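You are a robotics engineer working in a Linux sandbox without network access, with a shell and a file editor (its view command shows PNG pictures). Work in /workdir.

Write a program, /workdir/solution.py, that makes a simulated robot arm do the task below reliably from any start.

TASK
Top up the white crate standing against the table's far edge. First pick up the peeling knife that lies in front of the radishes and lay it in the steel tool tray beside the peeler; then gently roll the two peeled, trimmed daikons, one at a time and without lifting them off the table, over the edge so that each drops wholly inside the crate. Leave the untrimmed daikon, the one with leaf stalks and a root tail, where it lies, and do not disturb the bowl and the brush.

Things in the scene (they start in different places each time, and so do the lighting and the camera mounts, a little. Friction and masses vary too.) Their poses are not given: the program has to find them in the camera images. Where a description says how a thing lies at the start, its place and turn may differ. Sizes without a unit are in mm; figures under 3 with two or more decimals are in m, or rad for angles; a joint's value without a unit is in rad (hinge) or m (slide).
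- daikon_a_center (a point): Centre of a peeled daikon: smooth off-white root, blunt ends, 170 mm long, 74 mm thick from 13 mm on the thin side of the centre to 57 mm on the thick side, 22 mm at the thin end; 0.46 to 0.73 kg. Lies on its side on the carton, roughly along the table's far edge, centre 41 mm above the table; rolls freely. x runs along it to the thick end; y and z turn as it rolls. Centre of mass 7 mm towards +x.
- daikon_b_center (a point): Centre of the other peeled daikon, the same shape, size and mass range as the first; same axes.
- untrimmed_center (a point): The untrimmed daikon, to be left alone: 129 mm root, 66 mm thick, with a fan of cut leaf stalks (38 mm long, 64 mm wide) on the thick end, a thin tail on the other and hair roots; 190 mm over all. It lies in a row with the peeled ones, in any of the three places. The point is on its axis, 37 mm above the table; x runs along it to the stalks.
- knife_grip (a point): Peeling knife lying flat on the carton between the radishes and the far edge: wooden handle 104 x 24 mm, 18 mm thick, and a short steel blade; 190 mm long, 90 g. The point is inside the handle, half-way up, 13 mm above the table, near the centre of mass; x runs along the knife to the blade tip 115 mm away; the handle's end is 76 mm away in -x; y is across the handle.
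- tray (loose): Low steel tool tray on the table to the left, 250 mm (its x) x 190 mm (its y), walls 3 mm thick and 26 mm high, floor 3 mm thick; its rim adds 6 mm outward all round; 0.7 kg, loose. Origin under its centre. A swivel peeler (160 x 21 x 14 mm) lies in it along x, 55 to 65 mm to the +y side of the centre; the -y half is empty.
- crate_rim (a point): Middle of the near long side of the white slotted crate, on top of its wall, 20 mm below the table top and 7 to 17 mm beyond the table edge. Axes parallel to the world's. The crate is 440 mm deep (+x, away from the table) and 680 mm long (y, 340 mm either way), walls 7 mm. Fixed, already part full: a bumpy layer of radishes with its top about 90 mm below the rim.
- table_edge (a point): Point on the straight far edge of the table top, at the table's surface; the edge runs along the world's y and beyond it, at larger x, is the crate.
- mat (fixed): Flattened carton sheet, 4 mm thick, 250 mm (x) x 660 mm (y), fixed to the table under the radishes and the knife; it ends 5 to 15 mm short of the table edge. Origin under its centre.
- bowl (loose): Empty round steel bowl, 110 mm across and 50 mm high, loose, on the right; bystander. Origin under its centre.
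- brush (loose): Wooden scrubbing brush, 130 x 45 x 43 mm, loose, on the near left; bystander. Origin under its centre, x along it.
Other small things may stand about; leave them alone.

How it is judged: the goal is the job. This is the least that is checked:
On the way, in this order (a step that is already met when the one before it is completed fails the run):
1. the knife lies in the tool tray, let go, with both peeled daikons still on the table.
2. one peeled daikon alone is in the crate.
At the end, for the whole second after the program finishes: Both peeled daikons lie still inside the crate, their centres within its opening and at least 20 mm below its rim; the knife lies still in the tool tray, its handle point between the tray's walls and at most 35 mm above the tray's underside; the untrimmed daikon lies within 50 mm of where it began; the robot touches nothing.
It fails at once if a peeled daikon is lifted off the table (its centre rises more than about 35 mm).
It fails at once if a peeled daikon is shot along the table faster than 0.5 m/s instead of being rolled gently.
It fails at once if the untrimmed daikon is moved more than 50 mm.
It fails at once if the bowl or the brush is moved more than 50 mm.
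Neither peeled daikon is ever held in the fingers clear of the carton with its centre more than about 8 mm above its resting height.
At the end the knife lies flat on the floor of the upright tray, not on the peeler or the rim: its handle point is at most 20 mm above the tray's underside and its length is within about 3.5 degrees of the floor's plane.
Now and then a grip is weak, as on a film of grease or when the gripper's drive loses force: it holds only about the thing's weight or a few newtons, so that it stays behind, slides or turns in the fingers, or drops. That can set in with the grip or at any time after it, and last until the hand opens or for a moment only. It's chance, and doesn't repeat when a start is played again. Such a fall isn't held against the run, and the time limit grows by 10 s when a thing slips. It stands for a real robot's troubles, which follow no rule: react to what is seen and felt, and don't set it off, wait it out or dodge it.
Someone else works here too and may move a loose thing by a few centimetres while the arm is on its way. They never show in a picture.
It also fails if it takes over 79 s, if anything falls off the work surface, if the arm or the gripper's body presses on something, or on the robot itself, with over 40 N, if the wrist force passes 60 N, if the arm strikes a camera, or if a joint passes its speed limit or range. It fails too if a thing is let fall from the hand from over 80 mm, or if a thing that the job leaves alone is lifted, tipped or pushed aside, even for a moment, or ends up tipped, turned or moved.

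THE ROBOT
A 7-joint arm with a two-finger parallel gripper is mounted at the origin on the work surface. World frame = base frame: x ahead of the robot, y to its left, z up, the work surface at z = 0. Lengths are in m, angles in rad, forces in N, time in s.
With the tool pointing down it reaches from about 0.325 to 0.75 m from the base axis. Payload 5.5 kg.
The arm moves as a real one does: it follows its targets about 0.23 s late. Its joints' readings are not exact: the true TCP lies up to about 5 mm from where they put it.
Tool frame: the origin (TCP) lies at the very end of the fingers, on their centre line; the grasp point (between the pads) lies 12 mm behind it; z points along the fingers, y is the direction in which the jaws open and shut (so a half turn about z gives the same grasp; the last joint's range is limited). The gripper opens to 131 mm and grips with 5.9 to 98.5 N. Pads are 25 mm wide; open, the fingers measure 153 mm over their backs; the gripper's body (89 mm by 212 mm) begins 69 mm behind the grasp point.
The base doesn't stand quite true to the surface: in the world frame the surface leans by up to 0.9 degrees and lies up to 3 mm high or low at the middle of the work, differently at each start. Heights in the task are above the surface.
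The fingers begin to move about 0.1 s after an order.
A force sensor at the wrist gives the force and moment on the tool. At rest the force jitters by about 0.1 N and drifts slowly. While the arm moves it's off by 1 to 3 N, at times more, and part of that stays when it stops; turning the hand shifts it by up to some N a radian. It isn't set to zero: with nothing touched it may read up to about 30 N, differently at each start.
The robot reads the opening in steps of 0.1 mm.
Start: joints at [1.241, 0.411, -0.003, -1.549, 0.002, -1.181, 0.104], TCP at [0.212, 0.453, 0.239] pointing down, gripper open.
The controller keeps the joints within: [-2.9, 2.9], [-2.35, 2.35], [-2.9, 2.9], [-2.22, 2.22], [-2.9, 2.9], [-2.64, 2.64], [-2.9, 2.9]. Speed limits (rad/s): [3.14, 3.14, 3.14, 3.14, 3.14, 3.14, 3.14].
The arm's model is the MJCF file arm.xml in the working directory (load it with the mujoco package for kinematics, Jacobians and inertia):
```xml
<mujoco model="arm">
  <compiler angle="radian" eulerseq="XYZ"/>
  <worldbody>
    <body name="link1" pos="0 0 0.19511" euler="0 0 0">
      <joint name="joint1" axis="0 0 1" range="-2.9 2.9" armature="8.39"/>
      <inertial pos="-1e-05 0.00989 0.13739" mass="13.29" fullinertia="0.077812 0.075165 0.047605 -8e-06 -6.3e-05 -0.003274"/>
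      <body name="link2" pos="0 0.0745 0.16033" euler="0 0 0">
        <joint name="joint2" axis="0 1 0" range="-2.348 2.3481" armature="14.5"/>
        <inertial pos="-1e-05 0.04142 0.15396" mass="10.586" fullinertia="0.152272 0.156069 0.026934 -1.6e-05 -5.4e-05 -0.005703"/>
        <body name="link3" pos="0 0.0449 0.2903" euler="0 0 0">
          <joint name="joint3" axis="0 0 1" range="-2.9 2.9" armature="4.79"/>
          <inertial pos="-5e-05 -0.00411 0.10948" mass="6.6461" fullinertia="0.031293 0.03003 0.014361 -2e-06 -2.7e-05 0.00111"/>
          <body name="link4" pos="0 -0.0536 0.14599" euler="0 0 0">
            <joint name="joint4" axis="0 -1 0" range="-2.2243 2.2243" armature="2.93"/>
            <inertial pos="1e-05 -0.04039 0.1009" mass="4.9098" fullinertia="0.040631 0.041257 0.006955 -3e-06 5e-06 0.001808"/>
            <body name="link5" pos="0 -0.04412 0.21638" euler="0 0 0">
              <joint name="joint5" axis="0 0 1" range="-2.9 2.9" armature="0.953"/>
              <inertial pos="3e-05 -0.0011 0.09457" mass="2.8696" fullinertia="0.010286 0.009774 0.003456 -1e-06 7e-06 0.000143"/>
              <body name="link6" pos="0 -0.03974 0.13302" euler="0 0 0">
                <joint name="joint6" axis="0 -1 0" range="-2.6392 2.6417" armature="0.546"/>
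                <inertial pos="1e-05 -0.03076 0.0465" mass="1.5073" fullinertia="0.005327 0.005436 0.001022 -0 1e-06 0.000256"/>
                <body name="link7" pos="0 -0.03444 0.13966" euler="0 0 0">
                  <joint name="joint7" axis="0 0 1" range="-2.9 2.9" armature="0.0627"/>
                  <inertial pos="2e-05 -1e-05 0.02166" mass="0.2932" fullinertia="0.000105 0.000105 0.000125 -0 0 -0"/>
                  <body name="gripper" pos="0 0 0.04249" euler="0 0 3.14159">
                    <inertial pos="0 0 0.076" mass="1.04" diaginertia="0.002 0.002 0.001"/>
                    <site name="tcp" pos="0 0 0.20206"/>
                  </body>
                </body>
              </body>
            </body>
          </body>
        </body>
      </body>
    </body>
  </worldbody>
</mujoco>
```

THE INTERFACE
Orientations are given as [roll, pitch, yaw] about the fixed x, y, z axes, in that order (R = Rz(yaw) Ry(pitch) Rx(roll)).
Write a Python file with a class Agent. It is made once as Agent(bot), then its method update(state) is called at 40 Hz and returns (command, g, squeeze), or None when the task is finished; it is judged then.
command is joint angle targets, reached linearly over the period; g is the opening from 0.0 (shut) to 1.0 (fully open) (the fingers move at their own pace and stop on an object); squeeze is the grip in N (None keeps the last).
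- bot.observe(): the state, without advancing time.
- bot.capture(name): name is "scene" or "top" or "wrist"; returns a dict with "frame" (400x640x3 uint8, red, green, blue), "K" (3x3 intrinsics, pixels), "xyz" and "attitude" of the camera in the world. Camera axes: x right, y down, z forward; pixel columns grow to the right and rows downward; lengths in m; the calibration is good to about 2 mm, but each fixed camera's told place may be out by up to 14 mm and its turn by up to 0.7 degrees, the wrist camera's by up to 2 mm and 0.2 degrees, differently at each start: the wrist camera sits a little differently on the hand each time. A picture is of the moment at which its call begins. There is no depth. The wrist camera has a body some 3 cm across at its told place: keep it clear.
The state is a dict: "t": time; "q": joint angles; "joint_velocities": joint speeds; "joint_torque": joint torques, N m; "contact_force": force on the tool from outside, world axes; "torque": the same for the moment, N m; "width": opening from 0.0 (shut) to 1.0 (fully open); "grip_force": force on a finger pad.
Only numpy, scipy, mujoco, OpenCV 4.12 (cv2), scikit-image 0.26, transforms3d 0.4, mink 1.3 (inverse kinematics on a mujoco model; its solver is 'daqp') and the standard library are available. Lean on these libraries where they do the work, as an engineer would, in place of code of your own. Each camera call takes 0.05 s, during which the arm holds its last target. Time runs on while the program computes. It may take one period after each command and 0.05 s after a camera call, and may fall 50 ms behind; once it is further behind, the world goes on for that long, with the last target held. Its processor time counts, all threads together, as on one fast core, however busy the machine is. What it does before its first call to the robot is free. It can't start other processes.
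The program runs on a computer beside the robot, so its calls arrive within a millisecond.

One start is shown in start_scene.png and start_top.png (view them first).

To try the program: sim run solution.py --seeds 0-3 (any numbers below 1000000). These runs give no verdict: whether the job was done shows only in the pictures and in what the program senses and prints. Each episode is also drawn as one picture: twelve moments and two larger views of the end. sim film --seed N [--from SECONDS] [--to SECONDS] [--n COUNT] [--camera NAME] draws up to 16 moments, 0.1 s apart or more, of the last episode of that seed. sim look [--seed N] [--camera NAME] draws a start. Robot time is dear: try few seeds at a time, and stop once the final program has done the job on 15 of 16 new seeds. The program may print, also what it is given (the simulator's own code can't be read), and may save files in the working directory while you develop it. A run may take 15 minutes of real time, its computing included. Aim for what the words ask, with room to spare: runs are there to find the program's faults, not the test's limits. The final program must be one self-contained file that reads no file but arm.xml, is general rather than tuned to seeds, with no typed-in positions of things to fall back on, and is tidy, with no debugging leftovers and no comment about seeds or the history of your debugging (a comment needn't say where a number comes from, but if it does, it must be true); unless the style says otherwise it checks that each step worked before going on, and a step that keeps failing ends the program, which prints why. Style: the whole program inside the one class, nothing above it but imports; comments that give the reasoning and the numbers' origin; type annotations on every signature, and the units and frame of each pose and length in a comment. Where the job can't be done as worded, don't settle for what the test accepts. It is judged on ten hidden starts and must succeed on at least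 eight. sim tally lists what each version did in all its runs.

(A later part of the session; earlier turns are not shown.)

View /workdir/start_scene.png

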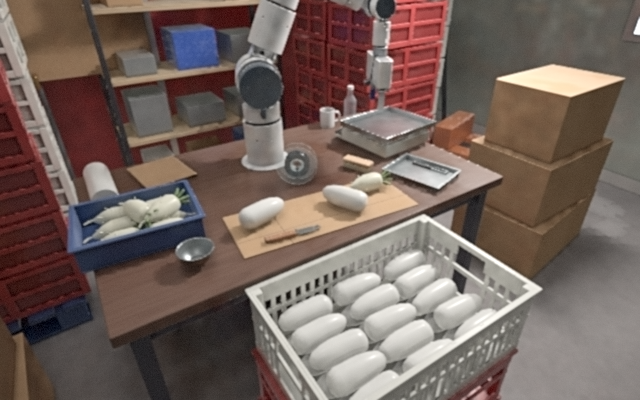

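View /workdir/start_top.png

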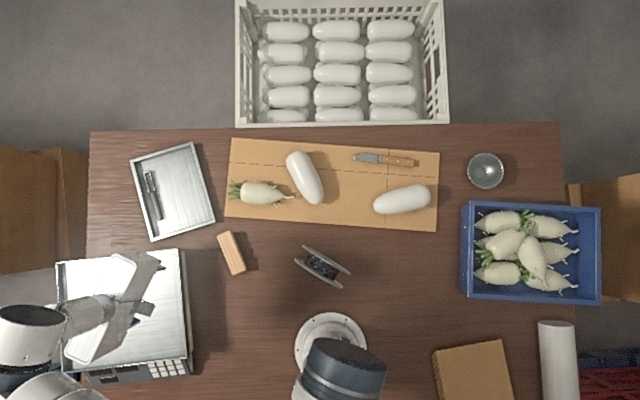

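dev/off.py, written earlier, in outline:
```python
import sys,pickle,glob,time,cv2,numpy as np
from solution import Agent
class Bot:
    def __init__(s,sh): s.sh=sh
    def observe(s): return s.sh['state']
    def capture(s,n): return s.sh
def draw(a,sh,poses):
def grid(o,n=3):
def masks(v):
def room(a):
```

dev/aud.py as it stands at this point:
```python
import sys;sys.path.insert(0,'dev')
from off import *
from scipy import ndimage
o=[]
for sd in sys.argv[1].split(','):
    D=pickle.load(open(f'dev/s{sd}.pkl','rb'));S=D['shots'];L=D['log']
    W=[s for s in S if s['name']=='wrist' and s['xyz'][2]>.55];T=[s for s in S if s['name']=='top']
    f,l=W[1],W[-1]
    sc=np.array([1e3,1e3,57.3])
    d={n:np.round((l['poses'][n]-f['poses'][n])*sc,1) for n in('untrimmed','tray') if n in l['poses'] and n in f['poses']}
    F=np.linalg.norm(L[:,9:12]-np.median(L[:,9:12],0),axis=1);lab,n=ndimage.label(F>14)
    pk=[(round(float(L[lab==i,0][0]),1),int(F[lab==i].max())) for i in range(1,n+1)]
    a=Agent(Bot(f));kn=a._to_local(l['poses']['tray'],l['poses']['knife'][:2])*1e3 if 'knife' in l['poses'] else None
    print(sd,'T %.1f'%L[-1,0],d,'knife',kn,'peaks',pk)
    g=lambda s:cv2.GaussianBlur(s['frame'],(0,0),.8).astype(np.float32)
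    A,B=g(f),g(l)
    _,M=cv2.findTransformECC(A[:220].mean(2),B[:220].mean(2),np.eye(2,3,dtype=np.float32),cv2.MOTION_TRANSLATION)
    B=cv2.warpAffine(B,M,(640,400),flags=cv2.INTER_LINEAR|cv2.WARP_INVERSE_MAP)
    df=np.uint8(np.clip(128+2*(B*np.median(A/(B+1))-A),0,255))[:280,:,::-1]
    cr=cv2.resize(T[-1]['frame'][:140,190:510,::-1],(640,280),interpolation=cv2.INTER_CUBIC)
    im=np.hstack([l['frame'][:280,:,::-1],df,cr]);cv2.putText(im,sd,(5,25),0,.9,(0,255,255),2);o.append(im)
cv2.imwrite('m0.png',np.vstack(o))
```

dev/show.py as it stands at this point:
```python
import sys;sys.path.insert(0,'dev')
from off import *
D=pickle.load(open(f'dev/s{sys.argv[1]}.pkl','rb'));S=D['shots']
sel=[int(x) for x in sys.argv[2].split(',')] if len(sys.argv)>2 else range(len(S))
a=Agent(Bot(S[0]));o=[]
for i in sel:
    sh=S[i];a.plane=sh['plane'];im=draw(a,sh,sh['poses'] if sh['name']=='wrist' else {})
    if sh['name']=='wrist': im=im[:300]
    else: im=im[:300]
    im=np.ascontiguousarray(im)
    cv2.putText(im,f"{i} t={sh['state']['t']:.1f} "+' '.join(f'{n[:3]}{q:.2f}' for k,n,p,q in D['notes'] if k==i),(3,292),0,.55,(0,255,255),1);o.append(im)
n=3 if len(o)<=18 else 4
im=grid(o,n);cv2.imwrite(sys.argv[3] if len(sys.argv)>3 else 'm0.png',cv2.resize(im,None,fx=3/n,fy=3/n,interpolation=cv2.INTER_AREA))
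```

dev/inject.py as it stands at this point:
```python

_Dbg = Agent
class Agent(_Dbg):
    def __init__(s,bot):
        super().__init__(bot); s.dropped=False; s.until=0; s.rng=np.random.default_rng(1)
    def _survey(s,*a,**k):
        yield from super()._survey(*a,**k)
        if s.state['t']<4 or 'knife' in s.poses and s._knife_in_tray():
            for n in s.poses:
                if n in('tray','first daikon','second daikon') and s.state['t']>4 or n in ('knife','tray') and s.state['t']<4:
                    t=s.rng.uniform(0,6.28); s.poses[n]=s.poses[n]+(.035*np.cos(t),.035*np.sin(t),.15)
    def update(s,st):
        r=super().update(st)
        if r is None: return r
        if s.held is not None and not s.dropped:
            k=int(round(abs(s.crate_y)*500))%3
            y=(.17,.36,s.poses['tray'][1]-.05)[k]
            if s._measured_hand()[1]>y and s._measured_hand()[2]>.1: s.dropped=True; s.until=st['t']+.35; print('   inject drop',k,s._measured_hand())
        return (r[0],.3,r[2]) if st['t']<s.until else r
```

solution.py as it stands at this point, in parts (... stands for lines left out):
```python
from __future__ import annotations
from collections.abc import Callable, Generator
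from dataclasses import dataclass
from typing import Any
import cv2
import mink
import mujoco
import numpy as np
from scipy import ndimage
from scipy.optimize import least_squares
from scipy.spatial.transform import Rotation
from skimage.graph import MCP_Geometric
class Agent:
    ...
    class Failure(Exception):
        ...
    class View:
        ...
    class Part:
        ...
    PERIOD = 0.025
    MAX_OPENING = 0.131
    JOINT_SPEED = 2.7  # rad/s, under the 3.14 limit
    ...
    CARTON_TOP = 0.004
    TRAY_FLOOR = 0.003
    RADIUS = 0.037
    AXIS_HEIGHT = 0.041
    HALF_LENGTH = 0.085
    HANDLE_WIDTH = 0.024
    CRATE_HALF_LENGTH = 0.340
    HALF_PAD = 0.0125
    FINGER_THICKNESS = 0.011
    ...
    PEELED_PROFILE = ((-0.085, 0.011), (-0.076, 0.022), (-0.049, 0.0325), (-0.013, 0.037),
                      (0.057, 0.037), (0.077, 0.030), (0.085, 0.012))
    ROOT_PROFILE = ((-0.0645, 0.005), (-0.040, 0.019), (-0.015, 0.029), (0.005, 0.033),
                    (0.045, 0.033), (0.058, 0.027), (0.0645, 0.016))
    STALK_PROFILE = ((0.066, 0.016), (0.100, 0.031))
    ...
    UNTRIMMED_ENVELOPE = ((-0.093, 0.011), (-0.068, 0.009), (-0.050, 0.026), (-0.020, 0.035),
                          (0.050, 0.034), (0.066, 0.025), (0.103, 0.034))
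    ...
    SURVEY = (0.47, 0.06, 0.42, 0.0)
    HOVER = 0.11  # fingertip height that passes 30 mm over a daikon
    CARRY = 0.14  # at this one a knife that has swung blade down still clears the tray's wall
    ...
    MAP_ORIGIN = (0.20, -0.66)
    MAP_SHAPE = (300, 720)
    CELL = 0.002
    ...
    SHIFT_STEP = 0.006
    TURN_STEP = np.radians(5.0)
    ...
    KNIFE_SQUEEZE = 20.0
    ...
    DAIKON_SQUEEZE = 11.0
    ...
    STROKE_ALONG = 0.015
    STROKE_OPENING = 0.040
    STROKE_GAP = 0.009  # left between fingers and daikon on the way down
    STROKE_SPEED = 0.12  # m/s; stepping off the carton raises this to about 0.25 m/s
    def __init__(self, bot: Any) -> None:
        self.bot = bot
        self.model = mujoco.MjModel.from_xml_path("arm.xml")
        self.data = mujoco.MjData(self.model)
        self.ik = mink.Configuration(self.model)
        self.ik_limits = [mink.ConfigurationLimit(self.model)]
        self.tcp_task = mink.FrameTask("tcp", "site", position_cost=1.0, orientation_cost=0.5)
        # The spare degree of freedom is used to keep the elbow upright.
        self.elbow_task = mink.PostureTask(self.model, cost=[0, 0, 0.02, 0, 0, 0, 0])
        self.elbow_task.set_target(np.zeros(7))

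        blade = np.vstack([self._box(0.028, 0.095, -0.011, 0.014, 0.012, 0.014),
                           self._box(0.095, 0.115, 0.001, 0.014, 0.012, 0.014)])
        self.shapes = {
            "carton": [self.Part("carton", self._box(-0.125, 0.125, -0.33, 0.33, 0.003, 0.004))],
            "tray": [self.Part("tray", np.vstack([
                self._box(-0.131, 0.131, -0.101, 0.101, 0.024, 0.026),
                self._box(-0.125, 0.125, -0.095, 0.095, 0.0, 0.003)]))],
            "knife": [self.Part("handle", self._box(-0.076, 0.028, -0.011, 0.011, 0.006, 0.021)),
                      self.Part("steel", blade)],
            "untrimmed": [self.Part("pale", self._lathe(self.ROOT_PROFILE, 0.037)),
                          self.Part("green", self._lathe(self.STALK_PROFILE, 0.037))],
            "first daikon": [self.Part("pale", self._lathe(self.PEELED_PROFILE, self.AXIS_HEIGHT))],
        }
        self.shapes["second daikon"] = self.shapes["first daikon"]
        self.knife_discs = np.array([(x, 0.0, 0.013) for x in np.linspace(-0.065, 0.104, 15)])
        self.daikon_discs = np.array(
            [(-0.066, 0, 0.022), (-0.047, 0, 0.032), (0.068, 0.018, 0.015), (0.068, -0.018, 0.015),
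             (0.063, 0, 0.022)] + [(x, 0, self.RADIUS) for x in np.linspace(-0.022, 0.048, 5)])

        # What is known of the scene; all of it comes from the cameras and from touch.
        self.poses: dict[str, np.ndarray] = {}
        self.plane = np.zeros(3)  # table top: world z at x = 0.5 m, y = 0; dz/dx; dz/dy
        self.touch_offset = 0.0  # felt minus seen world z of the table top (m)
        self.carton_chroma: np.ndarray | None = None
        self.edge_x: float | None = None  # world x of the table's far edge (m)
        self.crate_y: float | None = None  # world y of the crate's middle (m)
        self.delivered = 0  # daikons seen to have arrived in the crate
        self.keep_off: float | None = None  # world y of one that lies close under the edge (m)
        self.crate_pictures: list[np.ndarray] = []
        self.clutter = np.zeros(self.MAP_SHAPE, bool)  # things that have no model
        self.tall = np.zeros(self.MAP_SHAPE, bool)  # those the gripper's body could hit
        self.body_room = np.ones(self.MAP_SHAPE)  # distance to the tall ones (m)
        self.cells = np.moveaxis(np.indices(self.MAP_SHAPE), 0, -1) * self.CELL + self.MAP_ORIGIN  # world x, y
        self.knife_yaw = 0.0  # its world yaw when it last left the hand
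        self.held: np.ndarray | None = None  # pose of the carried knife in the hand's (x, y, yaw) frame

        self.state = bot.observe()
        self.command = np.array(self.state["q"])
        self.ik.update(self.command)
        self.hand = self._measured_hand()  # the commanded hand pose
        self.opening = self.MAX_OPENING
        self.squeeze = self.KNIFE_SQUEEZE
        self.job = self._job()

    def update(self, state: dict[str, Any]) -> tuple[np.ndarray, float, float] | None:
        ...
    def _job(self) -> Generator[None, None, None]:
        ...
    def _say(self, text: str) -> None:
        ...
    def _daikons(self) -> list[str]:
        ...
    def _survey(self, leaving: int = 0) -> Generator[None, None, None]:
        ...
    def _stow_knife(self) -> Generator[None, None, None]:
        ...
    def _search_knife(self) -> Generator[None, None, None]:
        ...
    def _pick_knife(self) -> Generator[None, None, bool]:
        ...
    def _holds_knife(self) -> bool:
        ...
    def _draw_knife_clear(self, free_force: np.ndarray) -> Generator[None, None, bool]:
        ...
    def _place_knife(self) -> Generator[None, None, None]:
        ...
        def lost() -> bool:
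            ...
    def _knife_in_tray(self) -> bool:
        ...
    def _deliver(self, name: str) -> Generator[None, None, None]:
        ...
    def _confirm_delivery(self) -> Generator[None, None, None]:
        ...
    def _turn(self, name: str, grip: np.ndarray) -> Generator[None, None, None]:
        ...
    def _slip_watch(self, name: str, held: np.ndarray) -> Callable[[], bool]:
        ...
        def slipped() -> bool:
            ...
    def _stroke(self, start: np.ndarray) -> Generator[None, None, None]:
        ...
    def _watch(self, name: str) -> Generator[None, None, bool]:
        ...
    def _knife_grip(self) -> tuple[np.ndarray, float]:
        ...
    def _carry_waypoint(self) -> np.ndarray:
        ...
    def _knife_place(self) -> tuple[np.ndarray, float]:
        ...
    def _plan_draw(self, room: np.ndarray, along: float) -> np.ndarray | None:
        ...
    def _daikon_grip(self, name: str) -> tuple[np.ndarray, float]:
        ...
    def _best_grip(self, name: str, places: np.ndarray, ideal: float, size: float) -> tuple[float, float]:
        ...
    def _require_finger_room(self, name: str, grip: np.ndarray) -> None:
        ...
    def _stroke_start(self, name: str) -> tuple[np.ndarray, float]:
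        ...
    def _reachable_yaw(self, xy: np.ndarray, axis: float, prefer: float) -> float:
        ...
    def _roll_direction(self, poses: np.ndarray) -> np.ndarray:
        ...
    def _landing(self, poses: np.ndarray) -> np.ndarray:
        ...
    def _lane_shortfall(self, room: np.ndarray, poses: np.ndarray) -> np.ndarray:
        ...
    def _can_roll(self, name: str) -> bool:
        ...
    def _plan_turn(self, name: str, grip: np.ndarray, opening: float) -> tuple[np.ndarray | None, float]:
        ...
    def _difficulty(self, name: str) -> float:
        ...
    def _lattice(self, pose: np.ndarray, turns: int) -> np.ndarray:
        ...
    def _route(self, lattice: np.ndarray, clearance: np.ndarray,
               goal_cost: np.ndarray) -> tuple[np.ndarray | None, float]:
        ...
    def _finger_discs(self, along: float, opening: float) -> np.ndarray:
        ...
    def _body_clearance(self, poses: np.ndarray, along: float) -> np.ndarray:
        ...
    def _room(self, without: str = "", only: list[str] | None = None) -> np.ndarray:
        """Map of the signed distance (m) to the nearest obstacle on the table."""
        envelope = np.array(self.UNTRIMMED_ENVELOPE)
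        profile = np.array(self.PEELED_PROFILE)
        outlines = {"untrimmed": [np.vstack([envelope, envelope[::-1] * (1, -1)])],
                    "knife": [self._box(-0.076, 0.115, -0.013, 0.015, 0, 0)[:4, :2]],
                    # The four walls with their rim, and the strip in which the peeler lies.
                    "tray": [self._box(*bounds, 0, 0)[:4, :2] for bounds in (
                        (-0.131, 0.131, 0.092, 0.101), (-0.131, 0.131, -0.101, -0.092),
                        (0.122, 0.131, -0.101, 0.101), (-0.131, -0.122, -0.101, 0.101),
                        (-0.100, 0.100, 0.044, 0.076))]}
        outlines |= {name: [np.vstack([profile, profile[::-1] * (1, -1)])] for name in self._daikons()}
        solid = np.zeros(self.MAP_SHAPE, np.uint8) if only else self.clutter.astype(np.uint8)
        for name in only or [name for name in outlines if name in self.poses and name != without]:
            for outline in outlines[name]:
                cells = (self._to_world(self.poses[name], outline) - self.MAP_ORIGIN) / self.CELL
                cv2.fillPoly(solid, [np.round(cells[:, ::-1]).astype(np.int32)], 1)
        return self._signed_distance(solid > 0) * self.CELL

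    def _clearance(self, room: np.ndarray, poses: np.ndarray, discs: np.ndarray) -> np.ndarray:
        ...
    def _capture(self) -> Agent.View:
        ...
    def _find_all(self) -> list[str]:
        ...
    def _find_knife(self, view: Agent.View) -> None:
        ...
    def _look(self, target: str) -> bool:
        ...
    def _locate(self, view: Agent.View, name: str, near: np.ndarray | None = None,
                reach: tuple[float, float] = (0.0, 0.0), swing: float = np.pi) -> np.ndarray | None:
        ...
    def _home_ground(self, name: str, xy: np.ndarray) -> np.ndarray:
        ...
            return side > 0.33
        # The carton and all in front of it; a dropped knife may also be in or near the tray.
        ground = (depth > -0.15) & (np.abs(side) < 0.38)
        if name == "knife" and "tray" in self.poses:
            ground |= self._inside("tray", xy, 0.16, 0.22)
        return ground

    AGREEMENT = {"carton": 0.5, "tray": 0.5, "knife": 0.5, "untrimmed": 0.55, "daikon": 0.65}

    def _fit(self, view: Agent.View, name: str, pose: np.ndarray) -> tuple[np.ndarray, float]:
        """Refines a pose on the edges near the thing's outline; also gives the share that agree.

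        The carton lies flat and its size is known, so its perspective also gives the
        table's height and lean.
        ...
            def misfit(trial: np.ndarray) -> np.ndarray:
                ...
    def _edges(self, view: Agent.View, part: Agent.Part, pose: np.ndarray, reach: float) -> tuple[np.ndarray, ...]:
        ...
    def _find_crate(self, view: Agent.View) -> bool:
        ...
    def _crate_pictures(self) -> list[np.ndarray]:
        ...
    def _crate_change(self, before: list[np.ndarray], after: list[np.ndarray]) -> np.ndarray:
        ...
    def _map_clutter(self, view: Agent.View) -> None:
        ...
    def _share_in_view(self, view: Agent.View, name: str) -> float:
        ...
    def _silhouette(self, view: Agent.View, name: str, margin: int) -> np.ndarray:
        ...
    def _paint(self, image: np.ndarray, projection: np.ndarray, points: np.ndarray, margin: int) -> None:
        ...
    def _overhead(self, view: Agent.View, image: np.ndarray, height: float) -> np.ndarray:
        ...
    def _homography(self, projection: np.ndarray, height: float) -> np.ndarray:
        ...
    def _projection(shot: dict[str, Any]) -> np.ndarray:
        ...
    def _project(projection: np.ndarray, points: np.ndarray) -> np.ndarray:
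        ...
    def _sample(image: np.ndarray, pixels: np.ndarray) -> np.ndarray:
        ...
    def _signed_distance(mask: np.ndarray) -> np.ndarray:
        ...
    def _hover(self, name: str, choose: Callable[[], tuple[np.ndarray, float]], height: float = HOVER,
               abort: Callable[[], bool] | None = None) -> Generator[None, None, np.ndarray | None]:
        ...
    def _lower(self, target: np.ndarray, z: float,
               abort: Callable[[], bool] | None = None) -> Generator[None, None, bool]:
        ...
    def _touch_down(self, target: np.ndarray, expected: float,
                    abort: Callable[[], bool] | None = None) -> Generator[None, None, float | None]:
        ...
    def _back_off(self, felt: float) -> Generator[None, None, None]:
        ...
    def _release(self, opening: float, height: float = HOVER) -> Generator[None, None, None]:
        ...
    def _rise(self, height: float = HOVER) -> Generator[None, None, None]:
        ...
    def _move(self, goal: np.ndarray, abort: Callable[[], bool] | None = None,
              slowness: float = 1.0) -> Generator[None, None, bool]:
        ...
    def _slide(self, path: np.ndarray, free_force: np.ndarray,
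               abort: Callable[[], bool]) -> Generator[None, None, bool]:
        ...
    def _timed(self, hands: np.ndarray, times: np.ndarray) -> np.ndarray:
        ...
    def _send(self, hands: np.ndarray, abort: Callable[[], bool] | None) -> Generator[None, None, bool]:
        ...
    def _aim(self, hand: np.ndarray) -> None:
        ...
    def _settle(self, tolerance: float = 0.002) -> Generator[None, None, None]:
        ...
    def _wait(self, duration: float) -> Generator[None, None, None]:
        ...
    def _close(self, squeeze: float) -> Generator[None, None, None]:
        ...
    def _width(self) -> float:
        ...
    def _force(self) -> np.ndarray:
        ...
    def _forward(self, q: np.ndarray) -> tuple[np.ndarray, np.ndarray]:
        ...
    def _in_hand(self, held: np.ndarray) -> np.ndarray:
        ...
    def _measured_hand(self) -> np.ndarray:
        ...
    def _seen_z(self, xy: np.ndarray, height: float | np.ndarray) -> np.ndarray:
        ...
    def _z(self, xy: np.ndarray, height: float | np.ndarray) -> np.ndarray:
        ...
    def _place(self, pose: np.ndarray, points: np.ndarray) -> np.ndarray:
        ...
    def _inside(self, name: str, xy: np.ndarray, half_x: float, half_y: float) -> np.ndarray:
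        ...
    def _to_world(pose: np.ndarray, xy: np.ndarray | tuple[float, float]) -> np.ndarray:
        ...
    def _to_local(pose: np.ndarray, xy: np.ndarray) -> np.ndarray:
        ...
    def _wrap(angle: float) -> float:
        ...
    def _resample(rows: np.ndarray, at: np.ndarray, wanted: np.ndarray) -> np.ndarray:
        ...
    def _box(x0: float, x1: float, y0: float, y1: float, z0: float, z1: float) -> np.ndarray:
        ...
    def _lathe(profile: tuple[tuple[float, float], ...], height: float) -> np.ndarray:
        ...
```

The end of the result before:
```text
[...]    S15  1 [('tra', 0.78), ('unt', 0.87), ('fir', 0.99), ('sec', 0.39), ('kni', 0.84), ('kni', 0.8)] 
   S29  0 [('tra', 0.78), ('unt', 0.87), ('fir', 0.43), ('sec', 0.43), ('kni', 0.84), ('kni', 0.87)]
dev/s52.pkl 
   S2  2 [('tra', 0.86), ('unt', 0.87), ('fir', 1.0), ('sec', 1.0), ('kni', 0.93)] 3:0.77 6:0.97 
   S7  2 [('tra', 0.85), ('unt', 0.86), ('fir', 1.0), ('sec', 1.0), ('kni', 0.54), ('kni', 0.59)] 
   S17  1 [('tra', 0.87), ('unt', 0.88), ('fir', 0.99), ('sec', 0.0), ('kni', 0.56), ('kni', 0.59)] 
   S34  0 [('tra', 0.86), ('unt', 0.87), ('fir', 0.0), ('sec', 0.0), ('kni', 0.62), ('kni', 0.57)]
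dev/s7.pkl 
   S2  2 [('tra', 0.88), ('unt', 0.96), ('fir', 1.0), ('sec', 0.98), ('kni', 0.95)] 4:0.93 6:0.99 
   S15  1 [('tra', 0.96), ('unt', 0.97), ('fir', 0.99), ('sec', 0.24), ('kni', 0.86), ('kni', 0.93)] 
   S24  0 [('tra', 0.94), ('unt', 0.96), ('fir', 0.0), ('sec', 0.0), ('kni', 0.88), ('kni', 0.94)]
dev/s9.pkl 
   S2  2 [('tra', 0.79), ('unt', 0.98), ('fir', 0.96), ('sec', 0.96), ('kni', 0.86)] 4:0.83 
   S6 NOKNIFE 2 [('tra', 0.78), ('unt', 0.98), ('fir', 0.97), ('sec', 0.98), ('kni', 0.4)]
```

```bash
cd /workdir; python - <<'E'
import sys;sys.path.insert(0,'dev')
from off import *
for f in sorted(glob.glob('dev/s*.pkl')):
    D=pickle.load(open(f,'rb'));S=D['shots'];out=[]
    k,n,ref,q=[x for x in D['notes'] if x[1]=='tray' and S[x[0]]['xyz'][2]<.5 and x[3]>.9][0]
    for rim in(0,1):
      for i in (2,k):
        sh=S[i];a=Agent(Bot(sh));a.plane=sh['plane'];a.poses={k:v.copy() for k,v in sh['poses'].items()};a.edge_x=sh['edge'];a.carton_chroma=sh['chroma']
        if rim:a.shapes['tray'][0].points=a._box(-.131,.131,-.101,.101,.024,.026)
        v=a._capture();p=a._locate(v,'tray');out.append((np.round((p-ref)*[1e3,1e3,57.3],0),round(a._fit(v,'tray',p)[1],2)))
    print(f,*out)
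E
```

```text
dev/s10.pkl (array([-0.,  2.,  0.]), 0.71) (array([ 28., -32., -90.]), 0.77) (array([-0.,  1.,  0.]), 1.0) (array([ 0.,  0., -0.]), 1.0)
dev/s12.pkl (array([2., 9., 0.]), 0.96) (array([-0., -0.,  0.]), 1.0) (array([0., 1., 0.]), 1.0) (array([-0., -0., -0.]), 1.0)
dev/s13.pkl (array([-0.,  1., -0.]), 0.71) (array([ 0., -0.,  0.]), 1.0) (array([-0.,  0., -0.]), 1.0) (array([0., 0., 0.]), 1.0)
dev/s14.pkl (array([ 1.,  2., -0.]), 0.8) (array([-0.,  0.,  0.]), 1.0) (array([1., 1., 0.]), 1.0) (array([0., 0., 0.]), 1.0)
dev/s19.pkl (array([3., 9., 0.]), 0.94) (array([ 0.,  0., -0.]), 1.0) (array([ 2.,  1., -0.]), 1.0) (array([ 0.,  0., -0.]), 1.0)
dev/s3.pkl (array([-2.,  9.,  0.]), 0.77) (array([-0., -0., -0.]), 1.0) (array([-0.,  1.,  0.]), 1.0) (array([-0., -0., -0.]), 1.0)
dev/s49.pkl (array([-3.,  9., -0.]), 0.77) (array([-0.,  0., -0.]), 1.0) (array([-1.,  1., -0.]), 1.0) (array([-0.,  0., -0.]), 1.0)
Traceback (most recent call last):
  File "<stdin>", line 10, in <module>
TypeError: unsupported operand type(s) for -: 'NoneType' and 'float'
```

```bash
cd /workdir; python - <<'E'
exec(open('dev/ed.py').read())
between('''            "tray": [self.Part(''','''            "knife": [self''','''            # Only the tray's rim: its walls mirror the table.
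            "tray": [self.Part("tray", self._box(-0.131, 0.131, -0.101, 0.101, 0.024, 0.026))],
''')
rep('"knife": 0.5,','"knife": 0.45,')
save()
d=open('dev/inject.py').read()
d=d.replace("if s.state['t']<4 or 'knife' in s.poses and s._knife_in_tray():","if s.state['t']<4:").replace("y=(.17,.36,s.poses['tray'][1]-.05)[k]","y=(.27,.30,s.poses['tray'][1]-.05)[k]").replace("(r[0],.3,r[2]) if st['t']<s.until else r","(r[0],.215,r[2]) if st['t']<s.until else r").replace("+.35;","+.25;")
open('dev/inject.py','w').write(d)
E
dev/goi.sh 9,14,3; python dev/aud.py 9,14,3; python dev/show.py 14 3,4,5,6,7,8,9,10,11 m1.png;python dev/show.py 3 3,4,5,6,7,8,9,10,11 m2.png; python -c "
import cv2,numpy as np
cv2.imwrite('m1.png',np.vstack([cv2.imread(f'm{i}.png') for i in (1,2)]))"
```

View /workdir/m1.png

```text
seed 9: ran (55.7 s, 1.7 s of it while the program computed)
  peaks (forces smoothed over 0.04 s; joint_speed as a share of its limit): {'wrist_N': 19.86, 'joint_speed': 0.67}
  printed:
       4.1 moved knife [-40.  10. -12.]
       touch 0.7 mm, plane [-2.2 -6.7 -3.3] edge 0.690 crate -0.070
       inject drop 2 [0.5160795  0.46641212 0.13490957 0.07511548]
       12.7 moved tray [35.  3. -9.]
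     12.8 s  the knife slipped out on the way
       touch -2.1 mm, plane [-2.2 -6.7 -3.3] edge 0.690 crate -0.070
       touch 1.2 mm, plane [-2.2 -6.7 -3.3] edge 0.690 crate -0.070
       knife in tray at [ 20. -35.]
     25.1 s  the knife lies in the tray
     34.0 s  a daikon rolled over the edge after 0 turn(s) and 1 stroke(s)
     36.7 s  it lies in the crate near x = 0.92 m, y = -0.20 m
       slide dz -1.2..0.0 mm  Fz 1.2..19.3
       turn 38.3-44.9 dx 72 dy -71 dyaw 60
     50.4 s  a daikon rolled over the edge after 1 turn(s) and 1 stroke(s)
     52.8 s  it lies in the crate near x = 0.96 m, y = 0.02 m
     54.4 s  done
       dump 1799217785193535
seed 14: ran (51.87 s, 2.42 s of it while the program computed)
  peaks (forces smoothed over 0.04 s; joint_speed as a share of its limit): {'wrist_N': 20.45, 'joint_speed': 0.66}
  printed:
       4.3 moved knife [-31.  13.  -6.]
       touch 0.6 mm, plane [-1.2  9.1 -4.6] edge 0.694 crate -0.044
       inject drop 1 [ 0.5689833   0.30077759  0.13649561 -0.84371766]
       12.5 moved tray [34.  1. -9.]
     12.6 s  the knife slipped out on the way
       knife in tray at [ 14. -50.]
     15.5 s  the knife lies in the tray
       slide dz -1.7..0.0 mm  Fz 3.6..22.6
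       turn 19.8-25.0 dx -2 dy 53 dyaw -40
     30.5 s  a daikon rolled over the edge after 1 turn(s) and 1 stroke(s)
     33.1 s  it lies in the crate near x = 0.82 m, y = -0.19 m
       slide dz -0.1..0.0 mm  Fz -0.1..19.9
       turn 34.7-41.3 dx 44 dy -39 dyaw -70
     46.4 s  a daikon rolled over the edge after 1 turn(s) and 1 stroke(s)
     49.0 s  it lies in the crate near x = 0.96 m, y = 0.01 m
     50.6 s  done
       dump 1799217769021959
seed 3: ran (56.91 s, 2.06 s of it while the program computed)
  peaks (forces smoothed over 0.04 s; joint_speed as a share of its limit): {'wrist_N': 21.8, 'joint_speed': 0.69}
  printed:
       4.6 moved knife [-36.   9.  -8.]
       touch 1.6 mm, plane [-3.2 12.9  6.2] edge 0.690 crate -0.065
       inject drop 0 [0.53901719 0.27185354 0.14502963 1.69173045]
     11.5 s  the knife slipped out on the way
       12.8 moved tray [34.  1. -9.]
       touch 2.9 mm, plane [-3.2 12.9  6.2] edge 0.690 crate -0.065
       touch -7.2 mm, plane [-3.2 12.9  6.2] edge 0.690 crate -0.065
       knife in tray at [ 20. -36.]
     25.2 s  the knife lies in the tray
     34.1 s  a daikon rolled over the edge after 0 turn(s) and 1 stroke(s)
     36.6 s  it lies in the crate near x = 0.96 m, y = -0.03 m
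       slide dz -0.3..0.0 mm  Fz 4.3..22.6
       turn 38.4-44.8 dx 3 dy 3 dyaw -85
     50.6 s  a daikon rolled over the edge after 1 turn(s) and 1 stroke(s)
     54.0 s  it lies in the crate near x = 0.96 m, y = -0.28 m
     55.6 s  done
       dump 1799217775929600
seed 3 drawn, picture: /workdir/pics/film_26_3.png
seed 9 drawn, picture: /workdir/pics/film_26_9.png
seed 14 drawn, picture: /workdir/pics/film_26_14.png
3 run
9 T 54.4 {'untrimmed': array([ 0.1, -0.2,  0.1]), 'tray': array([34.8,  2.3, -8.6])} knife [ 22.221 -37.316] peaks [(40.9, 20), (42.3, 20)]
14 T 50.6 {'untrimmed': array([-0. ,  0.3, -0.1]), 'tray': array([35. ,  2.4, -8.7])} knife [ 15.015 -52.103] peaks [(22.3, 22), (37.3, 21)]
3 T 55.6 {'untrimmed': array([0. , 0.1, 0.1]), 'tray': array([31.7, 11.1, -7.3])} knife [ 20.25 -52.7 ] peaks [(41.1, 17), (42.0, 22)]
```

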